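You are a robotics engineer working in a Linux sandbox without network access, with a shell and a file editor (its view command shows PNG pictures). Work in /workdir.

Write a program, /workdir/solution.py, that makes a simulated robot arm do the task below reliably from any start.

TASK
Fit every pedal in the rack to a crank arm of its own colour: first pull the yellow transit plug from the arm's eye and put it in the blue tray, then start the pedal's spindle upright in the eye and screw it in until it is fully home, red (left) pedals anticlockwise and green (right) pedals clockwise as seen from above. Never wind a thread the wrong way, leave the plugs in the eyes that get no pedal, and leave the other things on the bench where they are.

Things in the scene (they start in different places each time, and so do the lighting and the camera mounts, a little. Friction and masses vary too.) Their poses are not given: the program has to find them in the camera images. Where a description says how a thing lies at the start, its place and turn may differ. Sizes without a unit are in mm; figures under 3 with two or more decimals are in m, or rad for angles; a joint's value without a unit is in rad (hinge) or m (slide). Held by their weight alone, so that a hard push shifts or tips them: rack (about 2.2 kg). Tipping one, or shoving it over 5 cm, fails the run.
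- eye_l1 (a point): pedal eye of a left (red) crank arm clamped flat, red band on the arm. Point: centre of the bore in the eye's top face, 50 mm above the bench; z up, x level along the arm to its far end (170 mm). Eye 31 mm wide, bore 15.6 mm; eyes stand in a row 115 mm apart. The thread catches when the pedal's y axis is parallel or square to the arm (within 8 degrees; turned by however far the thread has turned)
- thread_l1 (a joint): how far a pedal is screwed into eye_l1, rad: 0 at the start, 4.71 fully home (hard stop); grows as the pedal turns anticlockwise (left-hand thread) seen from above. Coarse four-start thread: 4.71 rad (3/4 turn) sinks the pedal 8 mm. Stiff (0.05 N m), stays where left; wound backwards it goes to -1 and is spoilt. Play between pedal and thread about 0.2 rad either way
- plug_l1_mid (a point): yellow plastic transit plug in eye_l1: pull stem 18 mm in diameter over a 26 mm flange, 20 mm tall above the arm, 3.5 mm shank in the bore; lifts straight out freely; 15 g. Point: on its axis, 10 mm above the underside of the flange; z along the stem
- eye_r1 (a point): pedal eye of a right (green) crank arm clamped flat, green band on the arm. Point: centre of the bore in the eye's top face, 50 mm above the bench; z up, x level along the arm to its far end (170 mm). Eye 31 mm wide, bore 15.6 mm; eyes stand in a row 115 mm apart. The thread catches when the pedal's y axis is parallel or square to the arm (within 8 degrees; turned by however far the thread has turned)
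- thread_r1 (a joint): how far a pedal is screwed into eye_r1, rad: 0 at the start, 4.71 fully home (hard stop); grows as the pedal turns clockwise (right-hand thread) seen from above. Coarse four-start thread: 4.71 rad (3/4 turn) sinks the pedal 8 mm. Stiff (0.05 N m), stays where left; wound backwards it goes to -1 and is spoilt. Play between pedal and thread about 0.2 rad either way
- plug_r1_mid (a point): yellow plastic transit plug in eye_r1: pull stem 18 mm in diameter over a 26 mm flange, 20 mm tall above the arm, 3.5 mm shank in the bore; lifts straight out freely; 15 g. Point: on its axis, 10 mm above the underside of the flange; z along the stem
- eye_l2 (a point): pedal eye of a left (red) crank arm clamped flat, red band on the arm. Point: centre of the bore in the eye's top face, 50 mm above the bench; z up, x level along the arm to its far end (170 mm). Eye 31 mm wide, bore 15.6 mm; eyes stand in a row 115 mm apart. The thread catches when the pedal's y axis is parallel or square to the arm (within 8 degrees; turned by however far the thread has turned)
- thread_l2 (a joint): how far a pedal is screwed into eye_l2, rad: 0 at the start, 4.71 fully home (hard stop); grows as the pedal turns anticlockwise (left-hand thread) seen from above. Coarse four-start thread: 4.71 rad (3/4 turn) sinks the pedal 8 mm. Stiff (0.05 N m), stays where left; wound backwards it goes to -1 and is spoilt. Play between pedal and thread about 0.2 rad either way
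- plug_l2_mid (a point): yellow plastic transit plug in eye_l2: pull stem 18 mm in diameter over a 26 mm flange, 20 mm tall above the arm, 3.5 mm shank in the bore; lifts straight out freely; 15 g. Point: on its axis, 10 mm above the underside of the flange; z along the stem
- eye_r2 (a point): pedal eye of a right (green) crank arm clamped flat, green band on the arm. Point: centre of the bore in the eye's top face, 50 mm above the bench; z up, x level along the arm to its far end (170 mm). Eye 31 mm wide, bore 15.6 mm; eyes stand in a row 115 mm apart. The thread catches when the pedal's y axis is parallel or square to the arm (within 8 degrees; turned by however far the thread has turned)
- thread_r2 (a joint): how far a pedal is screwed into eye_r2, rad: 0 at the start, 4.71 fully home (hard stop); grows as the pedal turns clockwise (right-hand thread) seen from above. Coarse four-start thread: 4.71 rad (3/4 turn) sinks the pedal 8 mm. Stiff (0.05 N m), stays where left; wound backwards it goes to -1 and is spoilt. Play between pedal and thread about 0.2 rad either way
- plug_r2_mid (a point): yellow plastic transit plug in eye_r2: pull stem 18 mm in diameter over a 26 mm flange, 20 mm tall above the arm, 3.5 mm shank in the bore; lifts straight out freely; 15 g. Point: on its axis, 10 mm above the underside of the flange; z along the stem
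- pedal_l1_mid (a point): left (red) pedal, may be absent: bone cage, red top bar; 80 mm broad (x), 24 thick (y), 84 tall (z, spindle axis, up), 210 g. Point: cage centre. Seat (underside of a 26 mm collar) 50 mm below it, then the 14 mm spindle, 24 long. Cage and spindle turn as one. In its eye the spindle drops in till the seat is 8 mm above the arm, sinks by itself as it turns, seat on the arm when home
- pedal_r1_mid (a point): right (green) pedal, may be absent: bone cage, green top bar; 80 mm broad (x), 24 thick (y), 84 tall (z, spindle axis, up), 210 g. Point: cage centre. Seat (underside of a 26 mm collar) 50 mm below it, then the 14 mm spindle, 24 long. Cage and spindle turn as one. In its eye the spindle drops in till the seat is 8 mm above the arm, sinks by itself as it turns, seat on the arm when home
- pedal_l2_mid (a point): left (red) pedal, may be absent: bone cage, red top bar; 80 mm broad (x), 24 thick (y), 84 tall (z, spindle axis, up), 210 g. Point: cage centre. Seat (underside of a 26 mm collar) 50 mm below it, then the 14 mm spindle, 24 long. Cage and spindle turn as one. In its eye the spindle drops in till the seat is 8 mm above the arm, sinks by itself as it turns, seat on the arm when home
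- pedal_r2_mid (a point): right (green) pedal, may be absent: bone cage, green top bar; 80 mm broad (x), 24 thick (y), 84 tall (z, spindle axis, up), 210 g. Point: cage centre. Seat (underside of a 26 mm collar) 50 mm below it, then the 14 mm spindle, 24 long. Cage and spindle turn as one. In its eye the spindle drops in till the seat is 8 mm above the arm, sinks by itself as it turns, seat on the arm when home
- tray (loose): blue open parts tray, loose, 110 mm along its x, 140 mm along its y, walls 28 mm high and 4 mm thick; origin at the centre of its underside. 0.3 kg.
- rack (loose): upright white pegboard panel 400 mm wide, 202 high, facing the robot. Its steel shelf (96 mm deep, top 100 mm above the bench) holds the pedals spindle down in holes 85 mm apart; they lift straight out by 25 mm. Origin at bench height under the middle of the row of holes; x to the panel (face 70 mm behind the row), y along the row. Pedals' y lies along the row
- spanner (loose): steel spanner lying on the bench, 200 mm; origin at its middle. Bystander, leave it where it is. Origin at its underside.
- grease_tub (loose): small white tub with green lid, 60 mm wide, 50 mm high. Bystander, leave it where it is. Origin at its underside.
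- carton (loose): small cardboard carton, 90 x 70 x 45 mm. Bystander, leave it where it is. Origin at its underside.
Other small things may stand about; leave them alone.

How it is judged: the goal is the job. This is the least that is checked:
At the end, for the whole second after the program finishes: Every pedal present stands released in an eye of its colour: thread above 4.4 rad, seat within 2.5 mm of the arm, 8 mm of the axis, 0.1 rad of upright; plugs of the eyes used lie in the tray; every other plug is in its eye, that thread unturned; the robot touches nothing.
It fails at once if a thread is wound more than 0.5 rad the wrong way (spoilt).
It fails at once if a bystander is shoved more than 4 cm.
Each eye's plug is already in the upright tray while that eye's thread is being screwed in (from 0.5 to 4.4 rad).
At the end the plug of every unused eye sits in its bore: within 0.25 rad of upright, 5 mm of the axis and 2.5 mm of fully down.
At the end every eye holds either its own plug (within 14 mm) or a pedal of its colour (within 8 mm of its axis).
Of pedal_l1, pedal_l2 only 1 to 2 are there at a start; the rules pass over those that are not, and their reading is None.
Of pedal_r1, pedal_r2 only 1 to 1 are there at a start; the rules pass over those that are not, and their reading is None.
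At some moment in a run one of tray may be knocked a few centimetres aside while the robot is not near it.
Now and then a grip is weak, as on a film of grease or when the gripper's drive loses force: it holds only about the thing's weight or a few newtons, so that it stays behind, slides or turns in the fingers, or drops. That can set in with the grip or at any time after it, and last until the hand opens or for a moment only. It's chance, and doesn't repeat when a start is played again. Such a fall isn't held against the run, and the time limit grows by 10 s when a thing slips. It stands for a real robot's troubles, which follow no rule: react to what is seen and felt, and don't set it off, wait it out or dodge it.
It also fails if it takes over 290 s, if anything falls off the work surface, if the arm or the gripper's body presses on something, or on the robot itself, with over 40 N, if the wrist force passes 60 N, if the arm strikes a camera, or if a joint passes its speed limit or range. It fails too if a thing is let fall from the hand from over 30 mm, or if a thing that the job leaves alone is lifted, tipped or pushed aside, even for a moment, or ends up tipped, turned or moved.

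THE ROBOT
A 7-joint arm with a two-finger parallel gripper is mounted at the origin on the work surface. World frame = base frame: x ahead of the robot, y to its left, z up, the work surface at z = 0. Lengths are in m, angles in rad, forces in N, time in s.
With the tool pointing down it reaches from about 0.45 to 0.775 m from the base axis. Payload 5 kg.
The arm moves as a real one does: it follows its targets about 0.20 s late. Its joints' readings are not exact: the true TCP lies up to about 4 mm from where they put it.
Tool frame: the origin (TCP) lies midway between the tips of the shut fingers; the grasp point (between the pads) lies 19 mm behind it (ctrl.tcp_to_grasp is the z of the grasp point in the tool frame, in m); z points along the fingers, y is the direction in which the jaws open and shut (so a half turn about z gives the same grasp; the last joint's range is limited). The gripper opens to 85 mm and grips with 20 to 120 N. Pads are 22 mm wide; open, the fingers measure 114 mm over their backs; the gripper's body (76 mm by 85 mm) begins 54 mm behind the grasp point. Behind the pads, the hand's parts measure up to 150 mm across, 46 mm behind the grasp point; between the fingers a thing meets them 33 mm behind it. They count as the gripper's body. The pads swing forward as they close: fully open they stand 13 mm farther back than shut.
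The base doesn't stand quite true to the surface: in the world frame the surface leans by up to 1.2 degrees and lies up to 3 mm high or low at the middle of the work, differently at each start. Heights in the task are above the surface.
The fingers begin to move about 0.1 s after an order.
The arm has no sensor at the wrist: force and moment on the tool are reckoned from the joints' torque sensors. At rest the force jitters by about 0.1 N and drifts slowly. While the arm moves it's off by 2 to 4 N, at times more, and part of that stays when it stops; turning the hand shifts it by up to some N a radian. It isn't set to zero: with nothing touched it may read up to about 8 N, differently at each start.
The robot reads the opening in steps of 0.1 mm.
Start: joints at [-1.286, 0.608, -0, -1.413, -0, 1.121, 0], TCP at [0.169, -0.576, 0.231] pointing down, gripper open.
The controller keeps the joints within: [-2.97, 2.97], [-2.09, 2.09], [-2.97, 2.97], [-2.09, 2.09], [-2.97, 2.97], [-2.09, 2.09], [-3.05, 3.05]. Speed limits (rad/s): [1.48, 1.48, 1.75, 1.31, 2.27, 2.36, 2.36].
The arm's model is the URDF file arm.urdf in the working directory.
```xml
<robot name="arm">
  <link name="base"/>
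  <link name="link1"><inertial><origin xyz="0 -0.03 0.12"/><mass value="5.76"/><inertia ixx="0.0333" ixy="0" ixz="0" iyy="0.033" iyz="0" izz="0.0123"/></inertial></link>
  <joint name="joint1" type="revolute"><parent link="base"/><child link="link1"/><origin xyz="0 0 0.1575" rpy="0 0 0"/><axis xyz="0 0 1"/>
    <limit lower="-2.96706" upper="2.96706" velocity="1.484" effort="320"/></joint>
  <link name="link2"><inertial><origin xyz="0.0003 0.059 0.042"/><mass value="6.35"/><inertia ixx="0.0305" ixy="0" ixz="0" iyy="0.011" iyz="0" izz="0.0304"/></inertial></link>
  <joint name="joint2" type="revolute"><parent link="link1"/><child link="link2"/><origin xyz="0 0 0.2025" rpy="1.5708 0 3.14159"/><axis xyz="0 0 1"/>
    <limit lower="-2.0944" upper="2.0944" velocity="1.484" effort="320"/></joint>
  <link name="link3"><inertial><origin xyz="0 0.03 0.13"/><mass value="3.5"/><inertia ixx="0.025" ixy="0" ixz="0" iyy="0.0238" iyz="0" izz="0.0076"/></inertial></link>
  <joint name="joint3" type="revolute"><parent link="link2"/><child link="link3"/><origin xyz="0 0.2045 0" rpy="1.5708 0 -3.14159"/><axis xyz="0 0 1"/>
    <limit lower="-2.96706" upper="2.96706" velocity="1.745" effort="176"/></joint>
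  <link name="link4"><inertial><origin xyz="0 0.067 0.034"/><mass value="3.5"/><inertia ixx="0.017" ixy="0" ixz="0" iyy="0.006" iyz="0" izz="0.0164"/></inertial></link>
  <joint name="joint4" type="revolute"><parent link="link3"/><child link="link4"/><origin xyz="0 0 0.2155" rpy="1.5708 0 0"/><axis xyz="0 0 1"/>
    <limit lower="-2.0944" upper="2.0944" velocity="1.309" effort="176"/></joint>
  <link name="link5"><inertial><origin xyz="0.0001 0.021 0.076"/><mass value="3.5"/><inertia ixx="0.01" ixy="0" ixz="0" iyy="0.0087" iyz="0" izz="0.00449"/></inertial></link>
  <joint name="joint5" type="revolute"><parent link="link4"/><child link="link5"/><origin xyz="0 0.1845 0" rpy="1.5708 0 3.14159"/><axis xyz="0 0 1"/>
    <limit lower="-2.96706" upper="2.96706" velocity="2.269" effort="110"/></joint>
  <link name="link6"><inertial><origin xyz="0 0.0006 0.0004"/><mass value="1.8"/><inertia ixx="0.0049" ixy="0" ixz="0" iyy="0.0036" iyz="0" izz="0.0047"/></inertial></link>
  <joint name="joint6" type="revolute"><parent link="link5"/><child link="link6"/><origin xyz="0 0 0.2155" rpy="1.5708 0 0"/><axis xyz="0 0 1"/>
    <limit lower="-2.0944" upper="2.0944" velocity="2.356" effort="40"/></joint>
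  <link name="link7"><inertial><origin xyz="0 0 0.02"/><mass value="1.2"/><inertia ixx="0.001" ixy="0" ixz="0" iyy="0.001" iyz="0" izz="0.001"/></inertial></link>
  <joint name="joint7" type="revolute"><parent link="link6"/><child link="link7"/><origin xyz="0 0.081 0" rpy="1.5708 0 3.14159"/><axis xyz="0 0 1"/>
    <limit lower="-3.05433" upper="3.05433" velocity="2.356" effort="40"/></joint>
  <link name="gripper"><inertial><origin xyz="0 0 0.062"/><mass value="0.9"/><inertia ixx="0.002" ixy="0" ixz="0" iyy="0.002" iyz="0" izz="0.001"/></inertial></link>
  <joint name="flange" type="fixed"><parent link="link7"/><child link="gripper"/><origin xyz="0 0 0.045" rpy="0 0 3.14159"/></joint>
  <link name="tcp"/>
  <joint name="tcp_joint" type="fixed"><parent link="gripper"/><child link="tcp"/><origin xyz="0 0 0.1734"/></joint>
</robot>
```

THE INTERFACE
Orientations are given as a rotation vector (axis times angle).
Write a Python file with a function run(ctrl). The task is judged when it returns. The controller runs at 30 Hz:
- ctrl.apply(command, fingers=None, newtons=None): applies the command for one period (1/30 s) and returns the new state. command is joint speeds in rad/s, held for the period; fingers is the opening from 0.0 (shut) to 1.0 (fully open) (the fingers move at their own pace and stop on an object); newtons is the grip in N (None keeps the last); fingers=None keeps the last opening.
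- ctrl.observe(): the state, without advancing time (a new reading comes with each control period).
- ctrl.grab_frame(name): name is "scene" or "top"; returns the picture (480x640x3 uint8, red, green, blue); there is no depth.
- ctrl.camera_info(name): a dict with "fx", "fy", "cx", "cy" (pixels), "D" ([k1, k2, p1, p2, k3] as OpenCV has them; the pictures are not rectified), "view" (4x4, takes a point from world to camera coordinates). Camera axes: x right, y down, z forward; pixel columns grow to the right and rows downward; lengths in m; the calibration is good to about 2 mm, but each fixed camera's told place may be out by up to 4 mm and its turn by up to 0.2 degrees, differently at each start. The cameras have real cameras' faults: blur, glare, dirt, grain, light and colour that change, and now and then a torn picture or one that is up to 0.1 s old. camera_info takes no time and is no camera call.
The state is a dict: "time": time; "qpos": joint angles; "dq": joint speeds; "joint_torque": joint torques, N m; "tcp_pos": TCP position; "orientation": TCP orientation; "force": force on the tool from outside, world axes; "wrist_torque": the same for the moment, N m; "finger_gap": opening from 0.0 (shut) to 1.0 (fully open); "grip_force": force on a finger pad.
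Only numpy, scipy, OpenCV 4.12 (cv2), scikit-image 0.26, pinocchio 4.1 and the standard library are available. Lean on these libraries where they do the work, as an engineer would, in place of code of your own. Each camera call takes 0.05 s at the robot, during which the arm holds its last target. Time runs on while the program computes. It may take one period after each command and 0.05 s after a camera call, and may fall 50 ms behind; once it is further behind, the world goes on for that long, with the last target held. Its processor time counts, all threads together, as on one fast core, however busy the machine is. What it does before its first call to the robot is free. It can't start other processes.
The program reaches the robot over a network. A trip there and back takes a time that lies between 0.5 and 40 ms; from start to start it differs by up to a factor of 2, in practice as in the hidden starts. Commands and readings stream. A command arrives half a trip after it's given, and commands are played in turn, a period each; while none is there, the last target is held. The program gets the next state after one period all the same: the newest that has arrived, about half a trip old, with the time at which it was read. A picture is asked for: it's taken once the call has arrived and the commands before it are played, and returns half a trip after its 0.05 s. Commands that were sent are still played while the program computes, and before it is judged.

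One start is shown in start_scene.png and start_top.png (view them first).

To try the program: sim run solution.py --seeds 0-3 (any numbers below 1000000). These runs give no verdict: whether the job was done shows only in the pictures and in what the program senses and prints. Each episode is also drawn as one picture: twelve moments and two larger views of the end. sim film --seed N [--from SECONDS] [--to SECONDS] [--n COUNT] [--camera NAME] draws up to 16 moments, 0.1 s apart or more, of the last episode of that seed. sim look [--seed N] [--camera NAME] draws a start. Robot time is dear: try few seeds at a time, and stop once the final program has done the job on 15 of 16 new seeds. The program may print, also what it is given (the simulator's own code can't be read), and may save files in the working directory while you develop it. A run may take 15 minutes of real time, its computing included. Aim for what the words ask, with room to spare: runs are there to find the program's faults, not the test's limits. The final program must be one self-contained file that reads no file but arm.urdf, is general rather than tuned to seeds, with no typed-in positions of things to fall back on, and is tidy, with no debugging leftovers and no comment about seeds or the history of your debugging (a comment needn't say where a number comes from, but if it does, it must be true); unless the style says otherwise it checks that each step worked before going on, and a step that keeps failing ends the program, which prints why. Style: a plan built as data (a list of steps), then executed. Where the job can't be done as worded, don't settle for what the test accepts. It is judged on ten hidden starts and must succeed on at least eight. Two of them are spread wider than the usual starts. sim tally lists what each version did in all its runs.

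View /workdir/start_scene.png

View /workdir/start_top.png

```bash
cd /workdir; ls -la; sim --help; sim run --help; sim look --help; sim film --help; nproc; python3 -V
```

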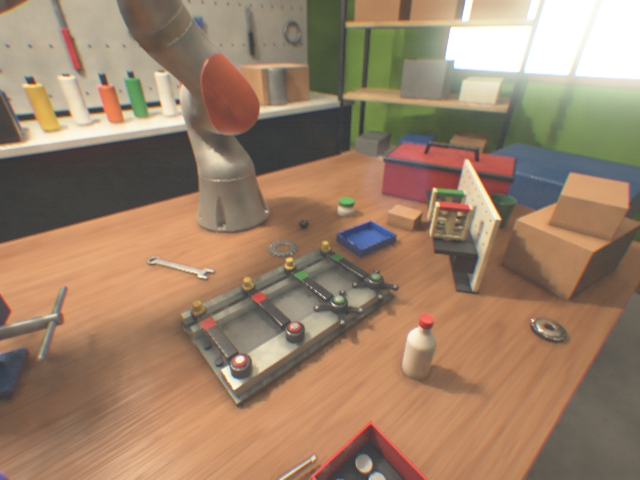

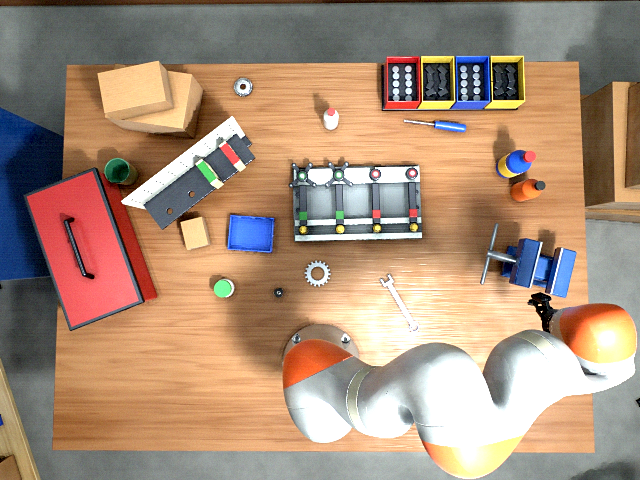

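```text
total 904
drwxr-xr-x  3 agent agent   4096 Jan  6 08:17 .
drwxr-xr-x 23 root  root    4096 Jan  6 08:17 ..
-rw-r--r--  1 agent agent   3293 Jan  1  1970 arm.urdf
drwxr-xr-x  2 agent agent   4096 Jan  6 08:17 pics
-rw-r--r--  1 agent agent 383542 Jan  1  1970 start_scene.png
-rw-r--r--  1 agent agent 520563 Jan  1  1970 start_top.png
usage: sim [-h] {run,look,film,tally} ...

positional arguments:
  {run,look,film,tally}

options:
  -h, --help            show this help message and exit
usage: sim run [-h] [--seeds SEEDS] [--film] program

positional arguments:
  program

options:
  -h, --help     show this help message and exit
  --seeds SEEDS
  --film
usage: sim look [-h] [--seed SEED] [--camera CAMERA]

options:
  -h, --help       show this help message and exit
  --seed SEED
  --camera CAMERA
usage: sim film [-h] [--seed SEED] [--from START] [--to STOP] [--n N]
                [--camera CAMERA]

options:
  -h, --help       show this help message and exit
  --seed SEED
  --from START
  --to STOP
  --n N
  --camera CAMERA
4
Python 3.13.15
```

```bash
cd /workdir; mkdir -p dev data; cat > dev/cap.py <<'E'
import numpy as np, pickle, time, os
def run(ctrl):
    d={'s':ctrl.observe()}
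    for n in ('top','scene'):
        d[n+'_info']=ctrl.camera_info(n)
        d[n]=[ctrl.grab_frame(n) for _ in range(6)]
    print(d['s'],d['top_info'],d['scene_info'],ctrl.tcp_to_grasp, [a for a in dir(ctrl) if a[0]!='_'])
    pickle.dump(d,open('data/cap_%d.pkl'%(time.time()*1000),'wb'))
E
sim run dev/cap.py --seeds 0-1; ls data pics; sim look --seed 2; sim tally
```

```text
seed 0: ran (1.92 s)
  peaks (forces smoothed over 0.04 s; joint_speed as a share of its limit): {'wrist_N': 0.03, 'joint_speed': 0.0}
  printed:
    {'time': 0.0, 'qpos': array([-1.28602119e+00,  6.07788406e-01,  4.04114591e-05, -1.41319159e+00,
           -6.24518902e-08,  1.12054533e+00,  3.98187511e-05]), 'dq': array([-0.00206571, -0.00075742, -0.00165025, -0.00012153,  0.00078675,
            0.00232156,  0.00022851]), 'joint_torque': array([ -2.07804388, -60.27294072,  -2.25385993,  26.2080387 ,
            -1.25388402,  -0.53876232,   0.15289438]), 'tcp_pos': array([ 0.16858958, -0.57583754,  0.23133108]), 'orientation': array([ 2.51417463e+00, -1.88371773e+00,  1.06315887e-04]), 'force': array([ 2.41742599,  2.34228921, -3.77636014]), 'wrist_torque': array([ 0.398022  , -0.23353858,  0.10913745]), 'grip_force': 0.0, 'finger_gap': 0.9996604215456675} {'fx': 489.59, 'fy': 489.59, 'cx': 316.41, 'cy': 217.19, 'D': array([0., 0., 0., 0., 0.]), 'view': array([[-0.00593616, -0.99993641, -0.00958797, -0.00603576],
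           [-0.99765298,  0.00657613, -0.0681563 ,  0.45732984],
           [ 0.06821502,  0.00916088, -0.99762858,  1.53095733],
           [ 0.        ,  0.        ,  0.        ,  1.        ]])} {'fx': 328.79999999999995, 'fy': 328.79999999999995, 'cx': 319.5, 'cy': 239.5, 'D': array([-0.0076,  0.0103,  0.    ,  0.    ,  0.    ]), 'view': array([[ 0.66146198,  0.74990875,  0.01024321, -0.29495298],
           [ 0.41452986, -0.35418849, -0.83828128, -0.09268732],
           [-0.62500644,  0.55873731, -0.54514179,  1.10688227],
           [ 0.        ,  0.        ,  0.        ,  1.        ]])} -0.0187 ['IKError', 'apply', 'camera_info', 'grab_frame', 'observe', 'tcp_to_grasp']
seed 1: ran (1.92 s)
  peaks (forces smoothed over 0.04 s; joint_speed as a share of its limit): {'wrist_N': 0.04, 'joint_speed': 0.0}
  printed:
    {'time': 0.0, 'qpos': array([-1.28599549e+00,  6.07811799e-01,  4.83740049e-06, -1.41321710e+00,
            7.12384976e-06,  1.12061268e+00, -1.07075176e-05]), 'dq': array([-2.06547081e-03, -8.09320206e-05,  2.26748180e-03,  2.41964847e-03,
            1.40768195e-03,  2.98935147e-03,  6.46957532e-04]), 'joint_torque': array([ 1.76906499e+00, -5.87223367e+01,  6.24062669e-01,  2.32704567e+01,
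           -4.17799294e-01,  4.85394667e-01,  2.08914981e-02]), 'tcp_pos': array([ 0.16857701, -0.57580449,  0.23130786]), 'orientation': array([-2.51420417e+00,  1.88365371e+00,  5.28655679e-05]), 'force': array([-0.28773287, -3.87569567, -1.01810784]), 'wrist_torque': array([-0.01198081,  0.00036445, -0.0179552 ]), 'grip_force': 0.0, 'finger_gap': 0.9996604215456675} {'fx': 489.59, 'fy': 489.59, 'cx': 316.41, 'cy': 217.19, 'D': array([0., 0., 0., 0., 0.]), 'view': array([[-2.02376235e-02, -9.99795123e-01, -3.88230743e-04,
             1.37767705e-02],
           [-9.98025052e-01,  2.02248878e-02, -5.94722553e-02,
             4.55512216e-01],
           [ 5.94679227e-02, -8.16113105e-04, -9.98229883e-01,
             1.55565767e+00],
           [ 0.00000000e+00,  0.00000000e+00,  0.00000000e+00,
             1.00000000e+00]])} {'fx': 328.79999999999995, 'fy': 328.79999999999995, 'cx': 319.5, 'cy': 239.5, 'D': array([-0.0076,  0.0103,  0.    ,  0.    ,  0.    ]), 'view': array([[ 0.6825549 ,  0.73081911, -0.00471617, -0.31033309],
           [ 0.36021274, -0.34202469, -0.86790892, -0.06676285],
           [-0.63589747,  0.59069666, -0.49670098,  1.09973297],
           [ 0.        ,  0.        ,  0.        ,  1.        ]])} -0.0187 ['IKError', 'apply', 'camera_info', 'grab_frame', 'observe', 'tcp_to_grasp']
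2 run
data:
cap_1799223511733.pkl
cap_1799223511951.pkl

pics:
picture: /workdir/pics/look_1.png
version 1, dev/cap.py: 2 runs, on seeds 0-1; peak wrist force 0 N, highest fall 0 mm, largest shift of a thing to be left alone 0 mm
The program as it stands hasn't run.
```

```bash
cd /workdir; for s in 3 4 5 6 7 8 9 10 11 12 13 14; do sim look --seed $s --camera top; done; ls pics; python3 -c "
import cv2;print(cv2.imread('pics/look_1.png').shape, cv2.imread('pics/look_2.png').shape)"
```

View /workdir/pics/look_1.png

```text
picture: /workdir/pics/look_2.png
picture: /workdir/pics/look_3.png
picture: /workdir/pics/look_4.png
picture: /workdir/pics/look_5.png
picture: /workdir/pics/look_6.png
picture: /workdir/pics/look_7.png
picture: /workdir/pics/look_8.png
picture: /workdir/pics/look_9.png
picture: /workdir/pics/look_10.png
picture: /workdir/pics/look_11.png
picture: /workdir/pics/look_12.png
picture: /workdir/pics/look_13.png
look_1.png
look_10.png
look_11.png
look_12.png
look_13.png
look_2.png
look_3.png
look_4.png
look_5.png
look_6.png
look_7.png
look_8.png
look_9.png
(480, 640, 3) (480, 640, 3)
```

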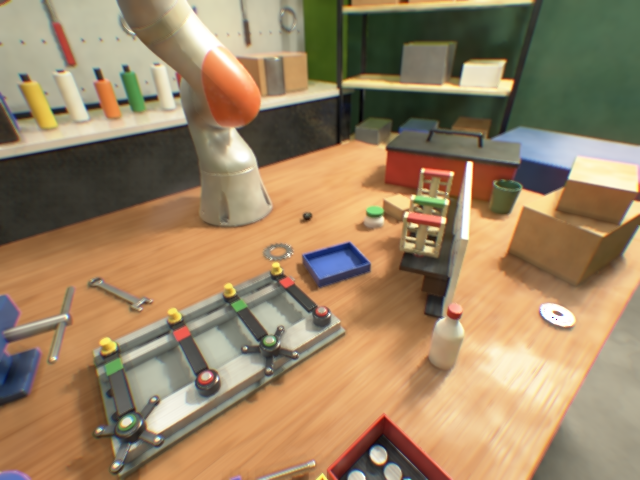

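```bash
cd /workdir; python3 -c "
import cv2,numpy as np,pickle,glob
I=[cv2.imread('pics/look_%d.png'%i)[40:340,60:500] for i in range(2,14)]
cv2.imwrite('dev/m.png',np.vstack([np.hstack(I[i:i+4]) for i in (0,4,8)]))
d=pickle.load(open(sorted(glob.glob('data/cap*'))[0],'rb'))
a=np.mean(d['top'],0).astype('uint8')[100:270,110:440,::-1]
b=np.mean(d['scene'],0).astype('uint8')[150:410,170:520,::-1]
cv2.imwrite('dev/a.png',cv2.resize(a,None,fx=5,fy=5,interpolation=cv2.INTER_CUBIC))
cv2.imwrite('dev/b.png',cv2.resize(b,None,fx=4.5,fy=4.5,interpolation=cv2.INTER_CUBIC))
"
```

View /workdir/dev/m.png

View /workdir/dev/a.png

View /workdir/dev/b.png

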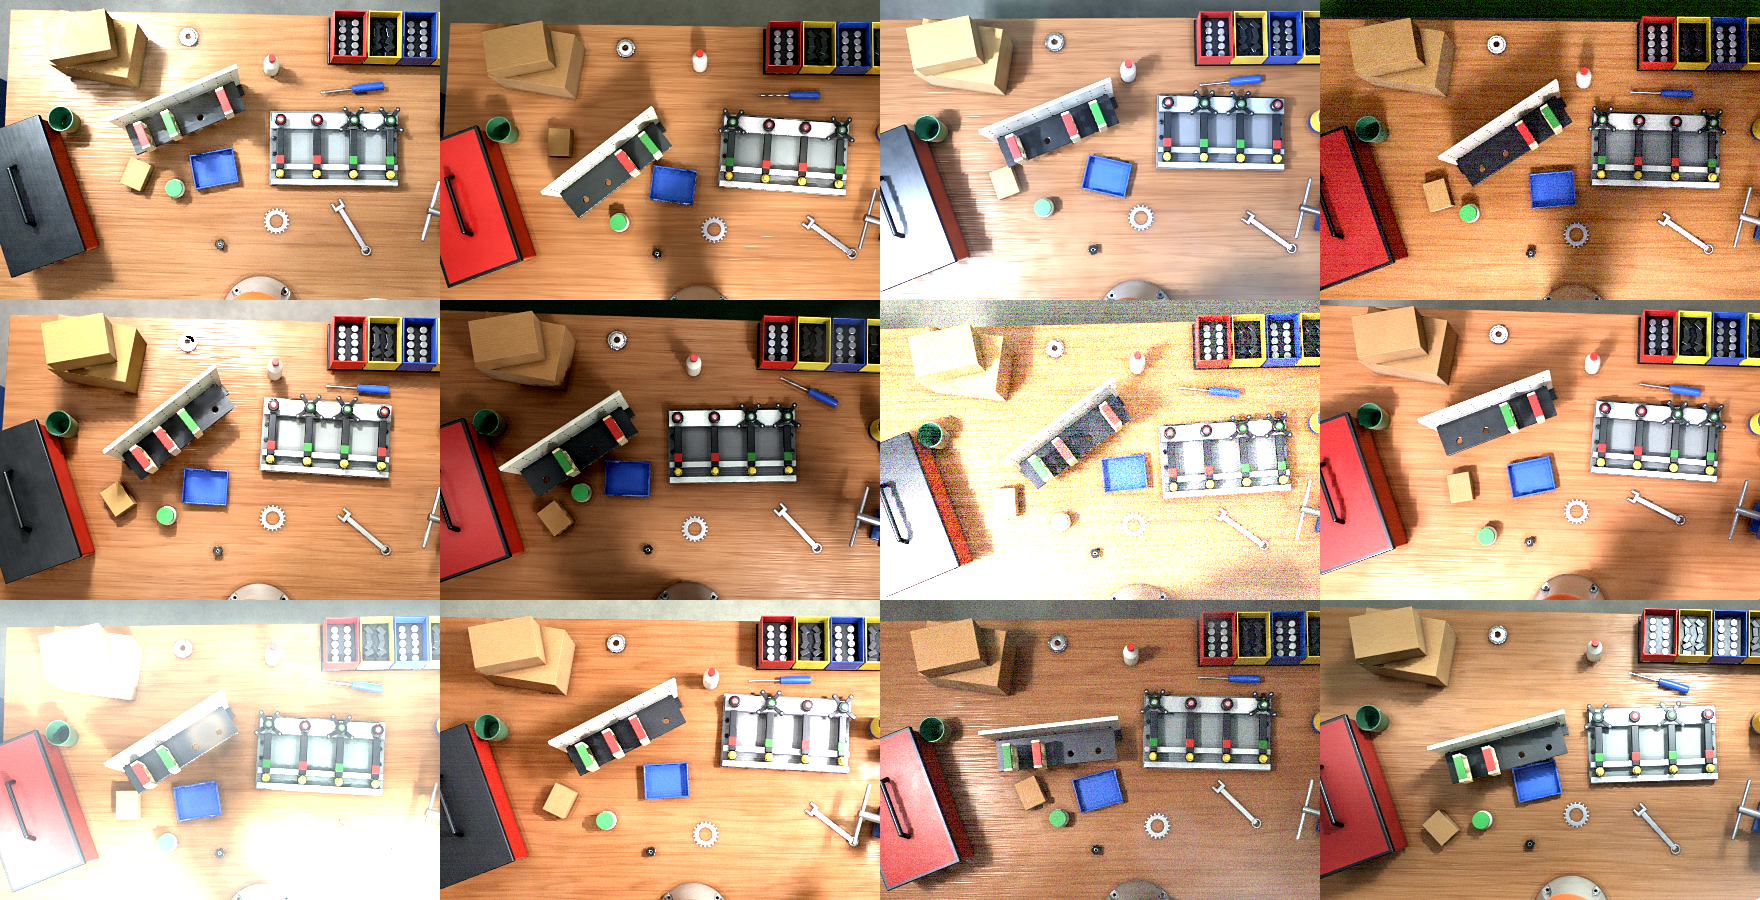

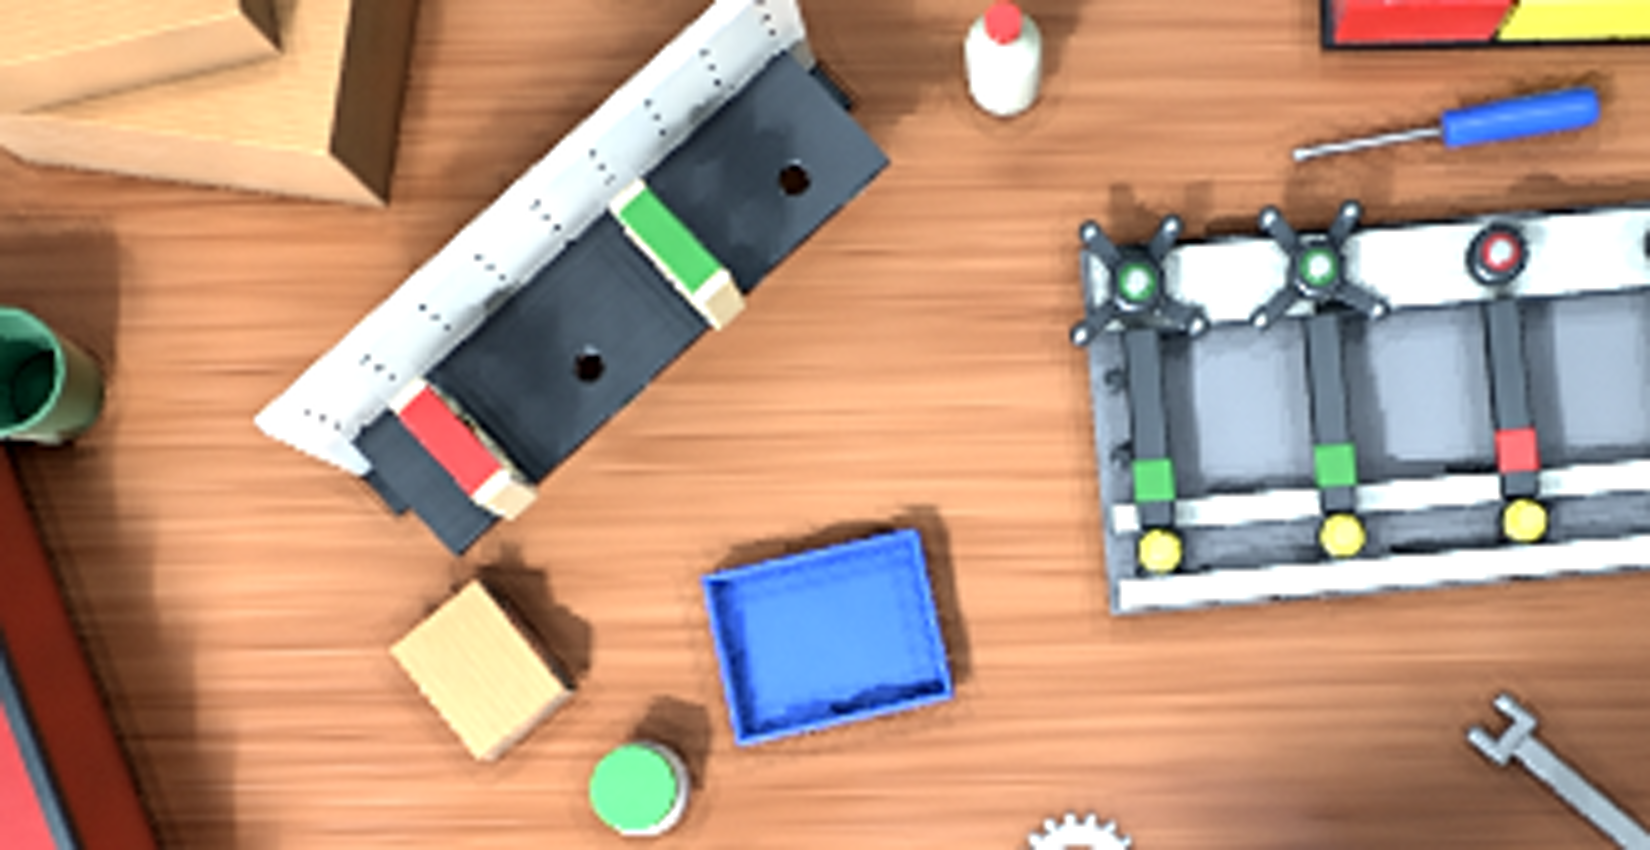

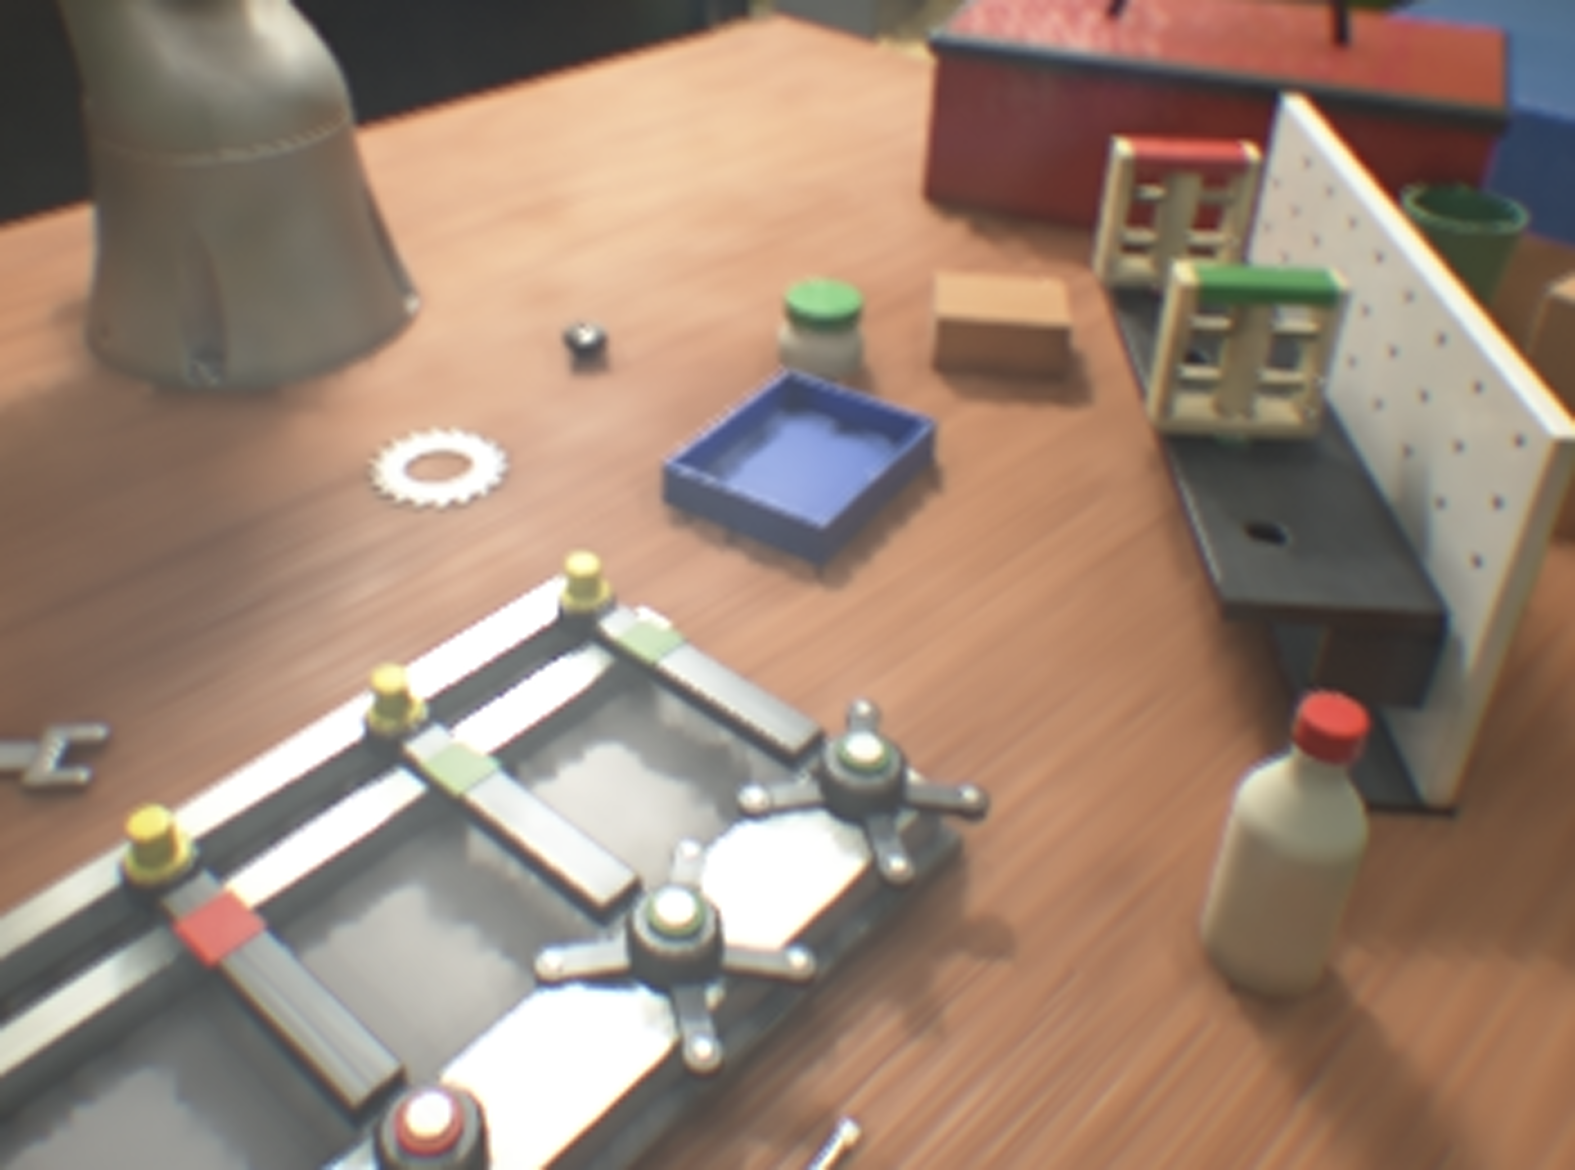

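```bash
cd /workdir; rm data/*; sed -i '/print(/d' dev/cap.py; for s in $(seq 0 23); do sim run dev/cap.py --seeds $s >/dev/null; mv data/cap_*.pkl data/s$s.pkl; done; ls data
python3 -c "
import cv2,numpy as np,pickle,glob
D=[pickle.load(open('data/s%d.pkl'%i,'rb')) for i in range(24)]
I=[np.median(d['scene'],0).astype('uint8')[130:480,60:520,::-1] for d in D]
cv2.imwrite('dev/m.png',np.vstack([np.hstack(I[i:i+4]) for i in (0,4,8)]))
cv2.imwrite('dev/m2.png',np.vstack([np.hstack(I[i:i+4]) for i in (12,16,20)]))
I=[np.median(d['top'],0).astype('uint8')[40:340,60:500,::-1] for d in D]
cv2.imwrite('dev/m3.png',np.vstack([np.hstack(I[i:i+4]) for i in (8,12,16,20)]))
for d in D[:4]:
  for n in('top','scene'): print(np.linalg.inv(d[n+'_info']['view'])[:3,3],[int(f.mean()) for f in d[n]])
"
```

View /workdir/dev/m.png

View /workdir/dev/m3.png

```text
s0.pkl
s1.pkl
s10.pkl
s11.pkl
s12.pkl
s13.pkl
s14.pkl
s15.pkl
s16.pkl
s17.pkl
s18.pkl
s19.pkl
s2.pkl
s20.pkl
s21.pkl
s22.pkl
s23.pkl
s3.pkl
s4.pkl
s5.pkl
s6.pkl
s7.pkl
s8.pkl
s9.pkl
[ 0.35178636 -0.02306775  1.55843883] [151, 151, 151, 151, 151, 151]
[ 0.92533038 -0.43009739  0.528731  ] [132, 134, 133, 133, 134, 133]
[0.36237968 0.00583086 1.57999967] [137, 137, 137, 137, 137, 137]
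[ 0.93518562 -0.44564579  0.48683078] [110, 110, 110, 110, 110, 110]
[3.40325269e-01 6.83975593e-05 1.58080914e+00] [110, 109, 111, 110, 111, 111]
[ 0.94326936 -0.42680319  0.51400716] [128, 129, 128, 128, 128, 129]
[ 0.32776591 -0.00401474  1.57860715] [140, 141, 140, 141, 141, 141]
[ 0.93330409 -0.43853497  0.52482195] [142, 142, 142, 142, 142, 142]
```

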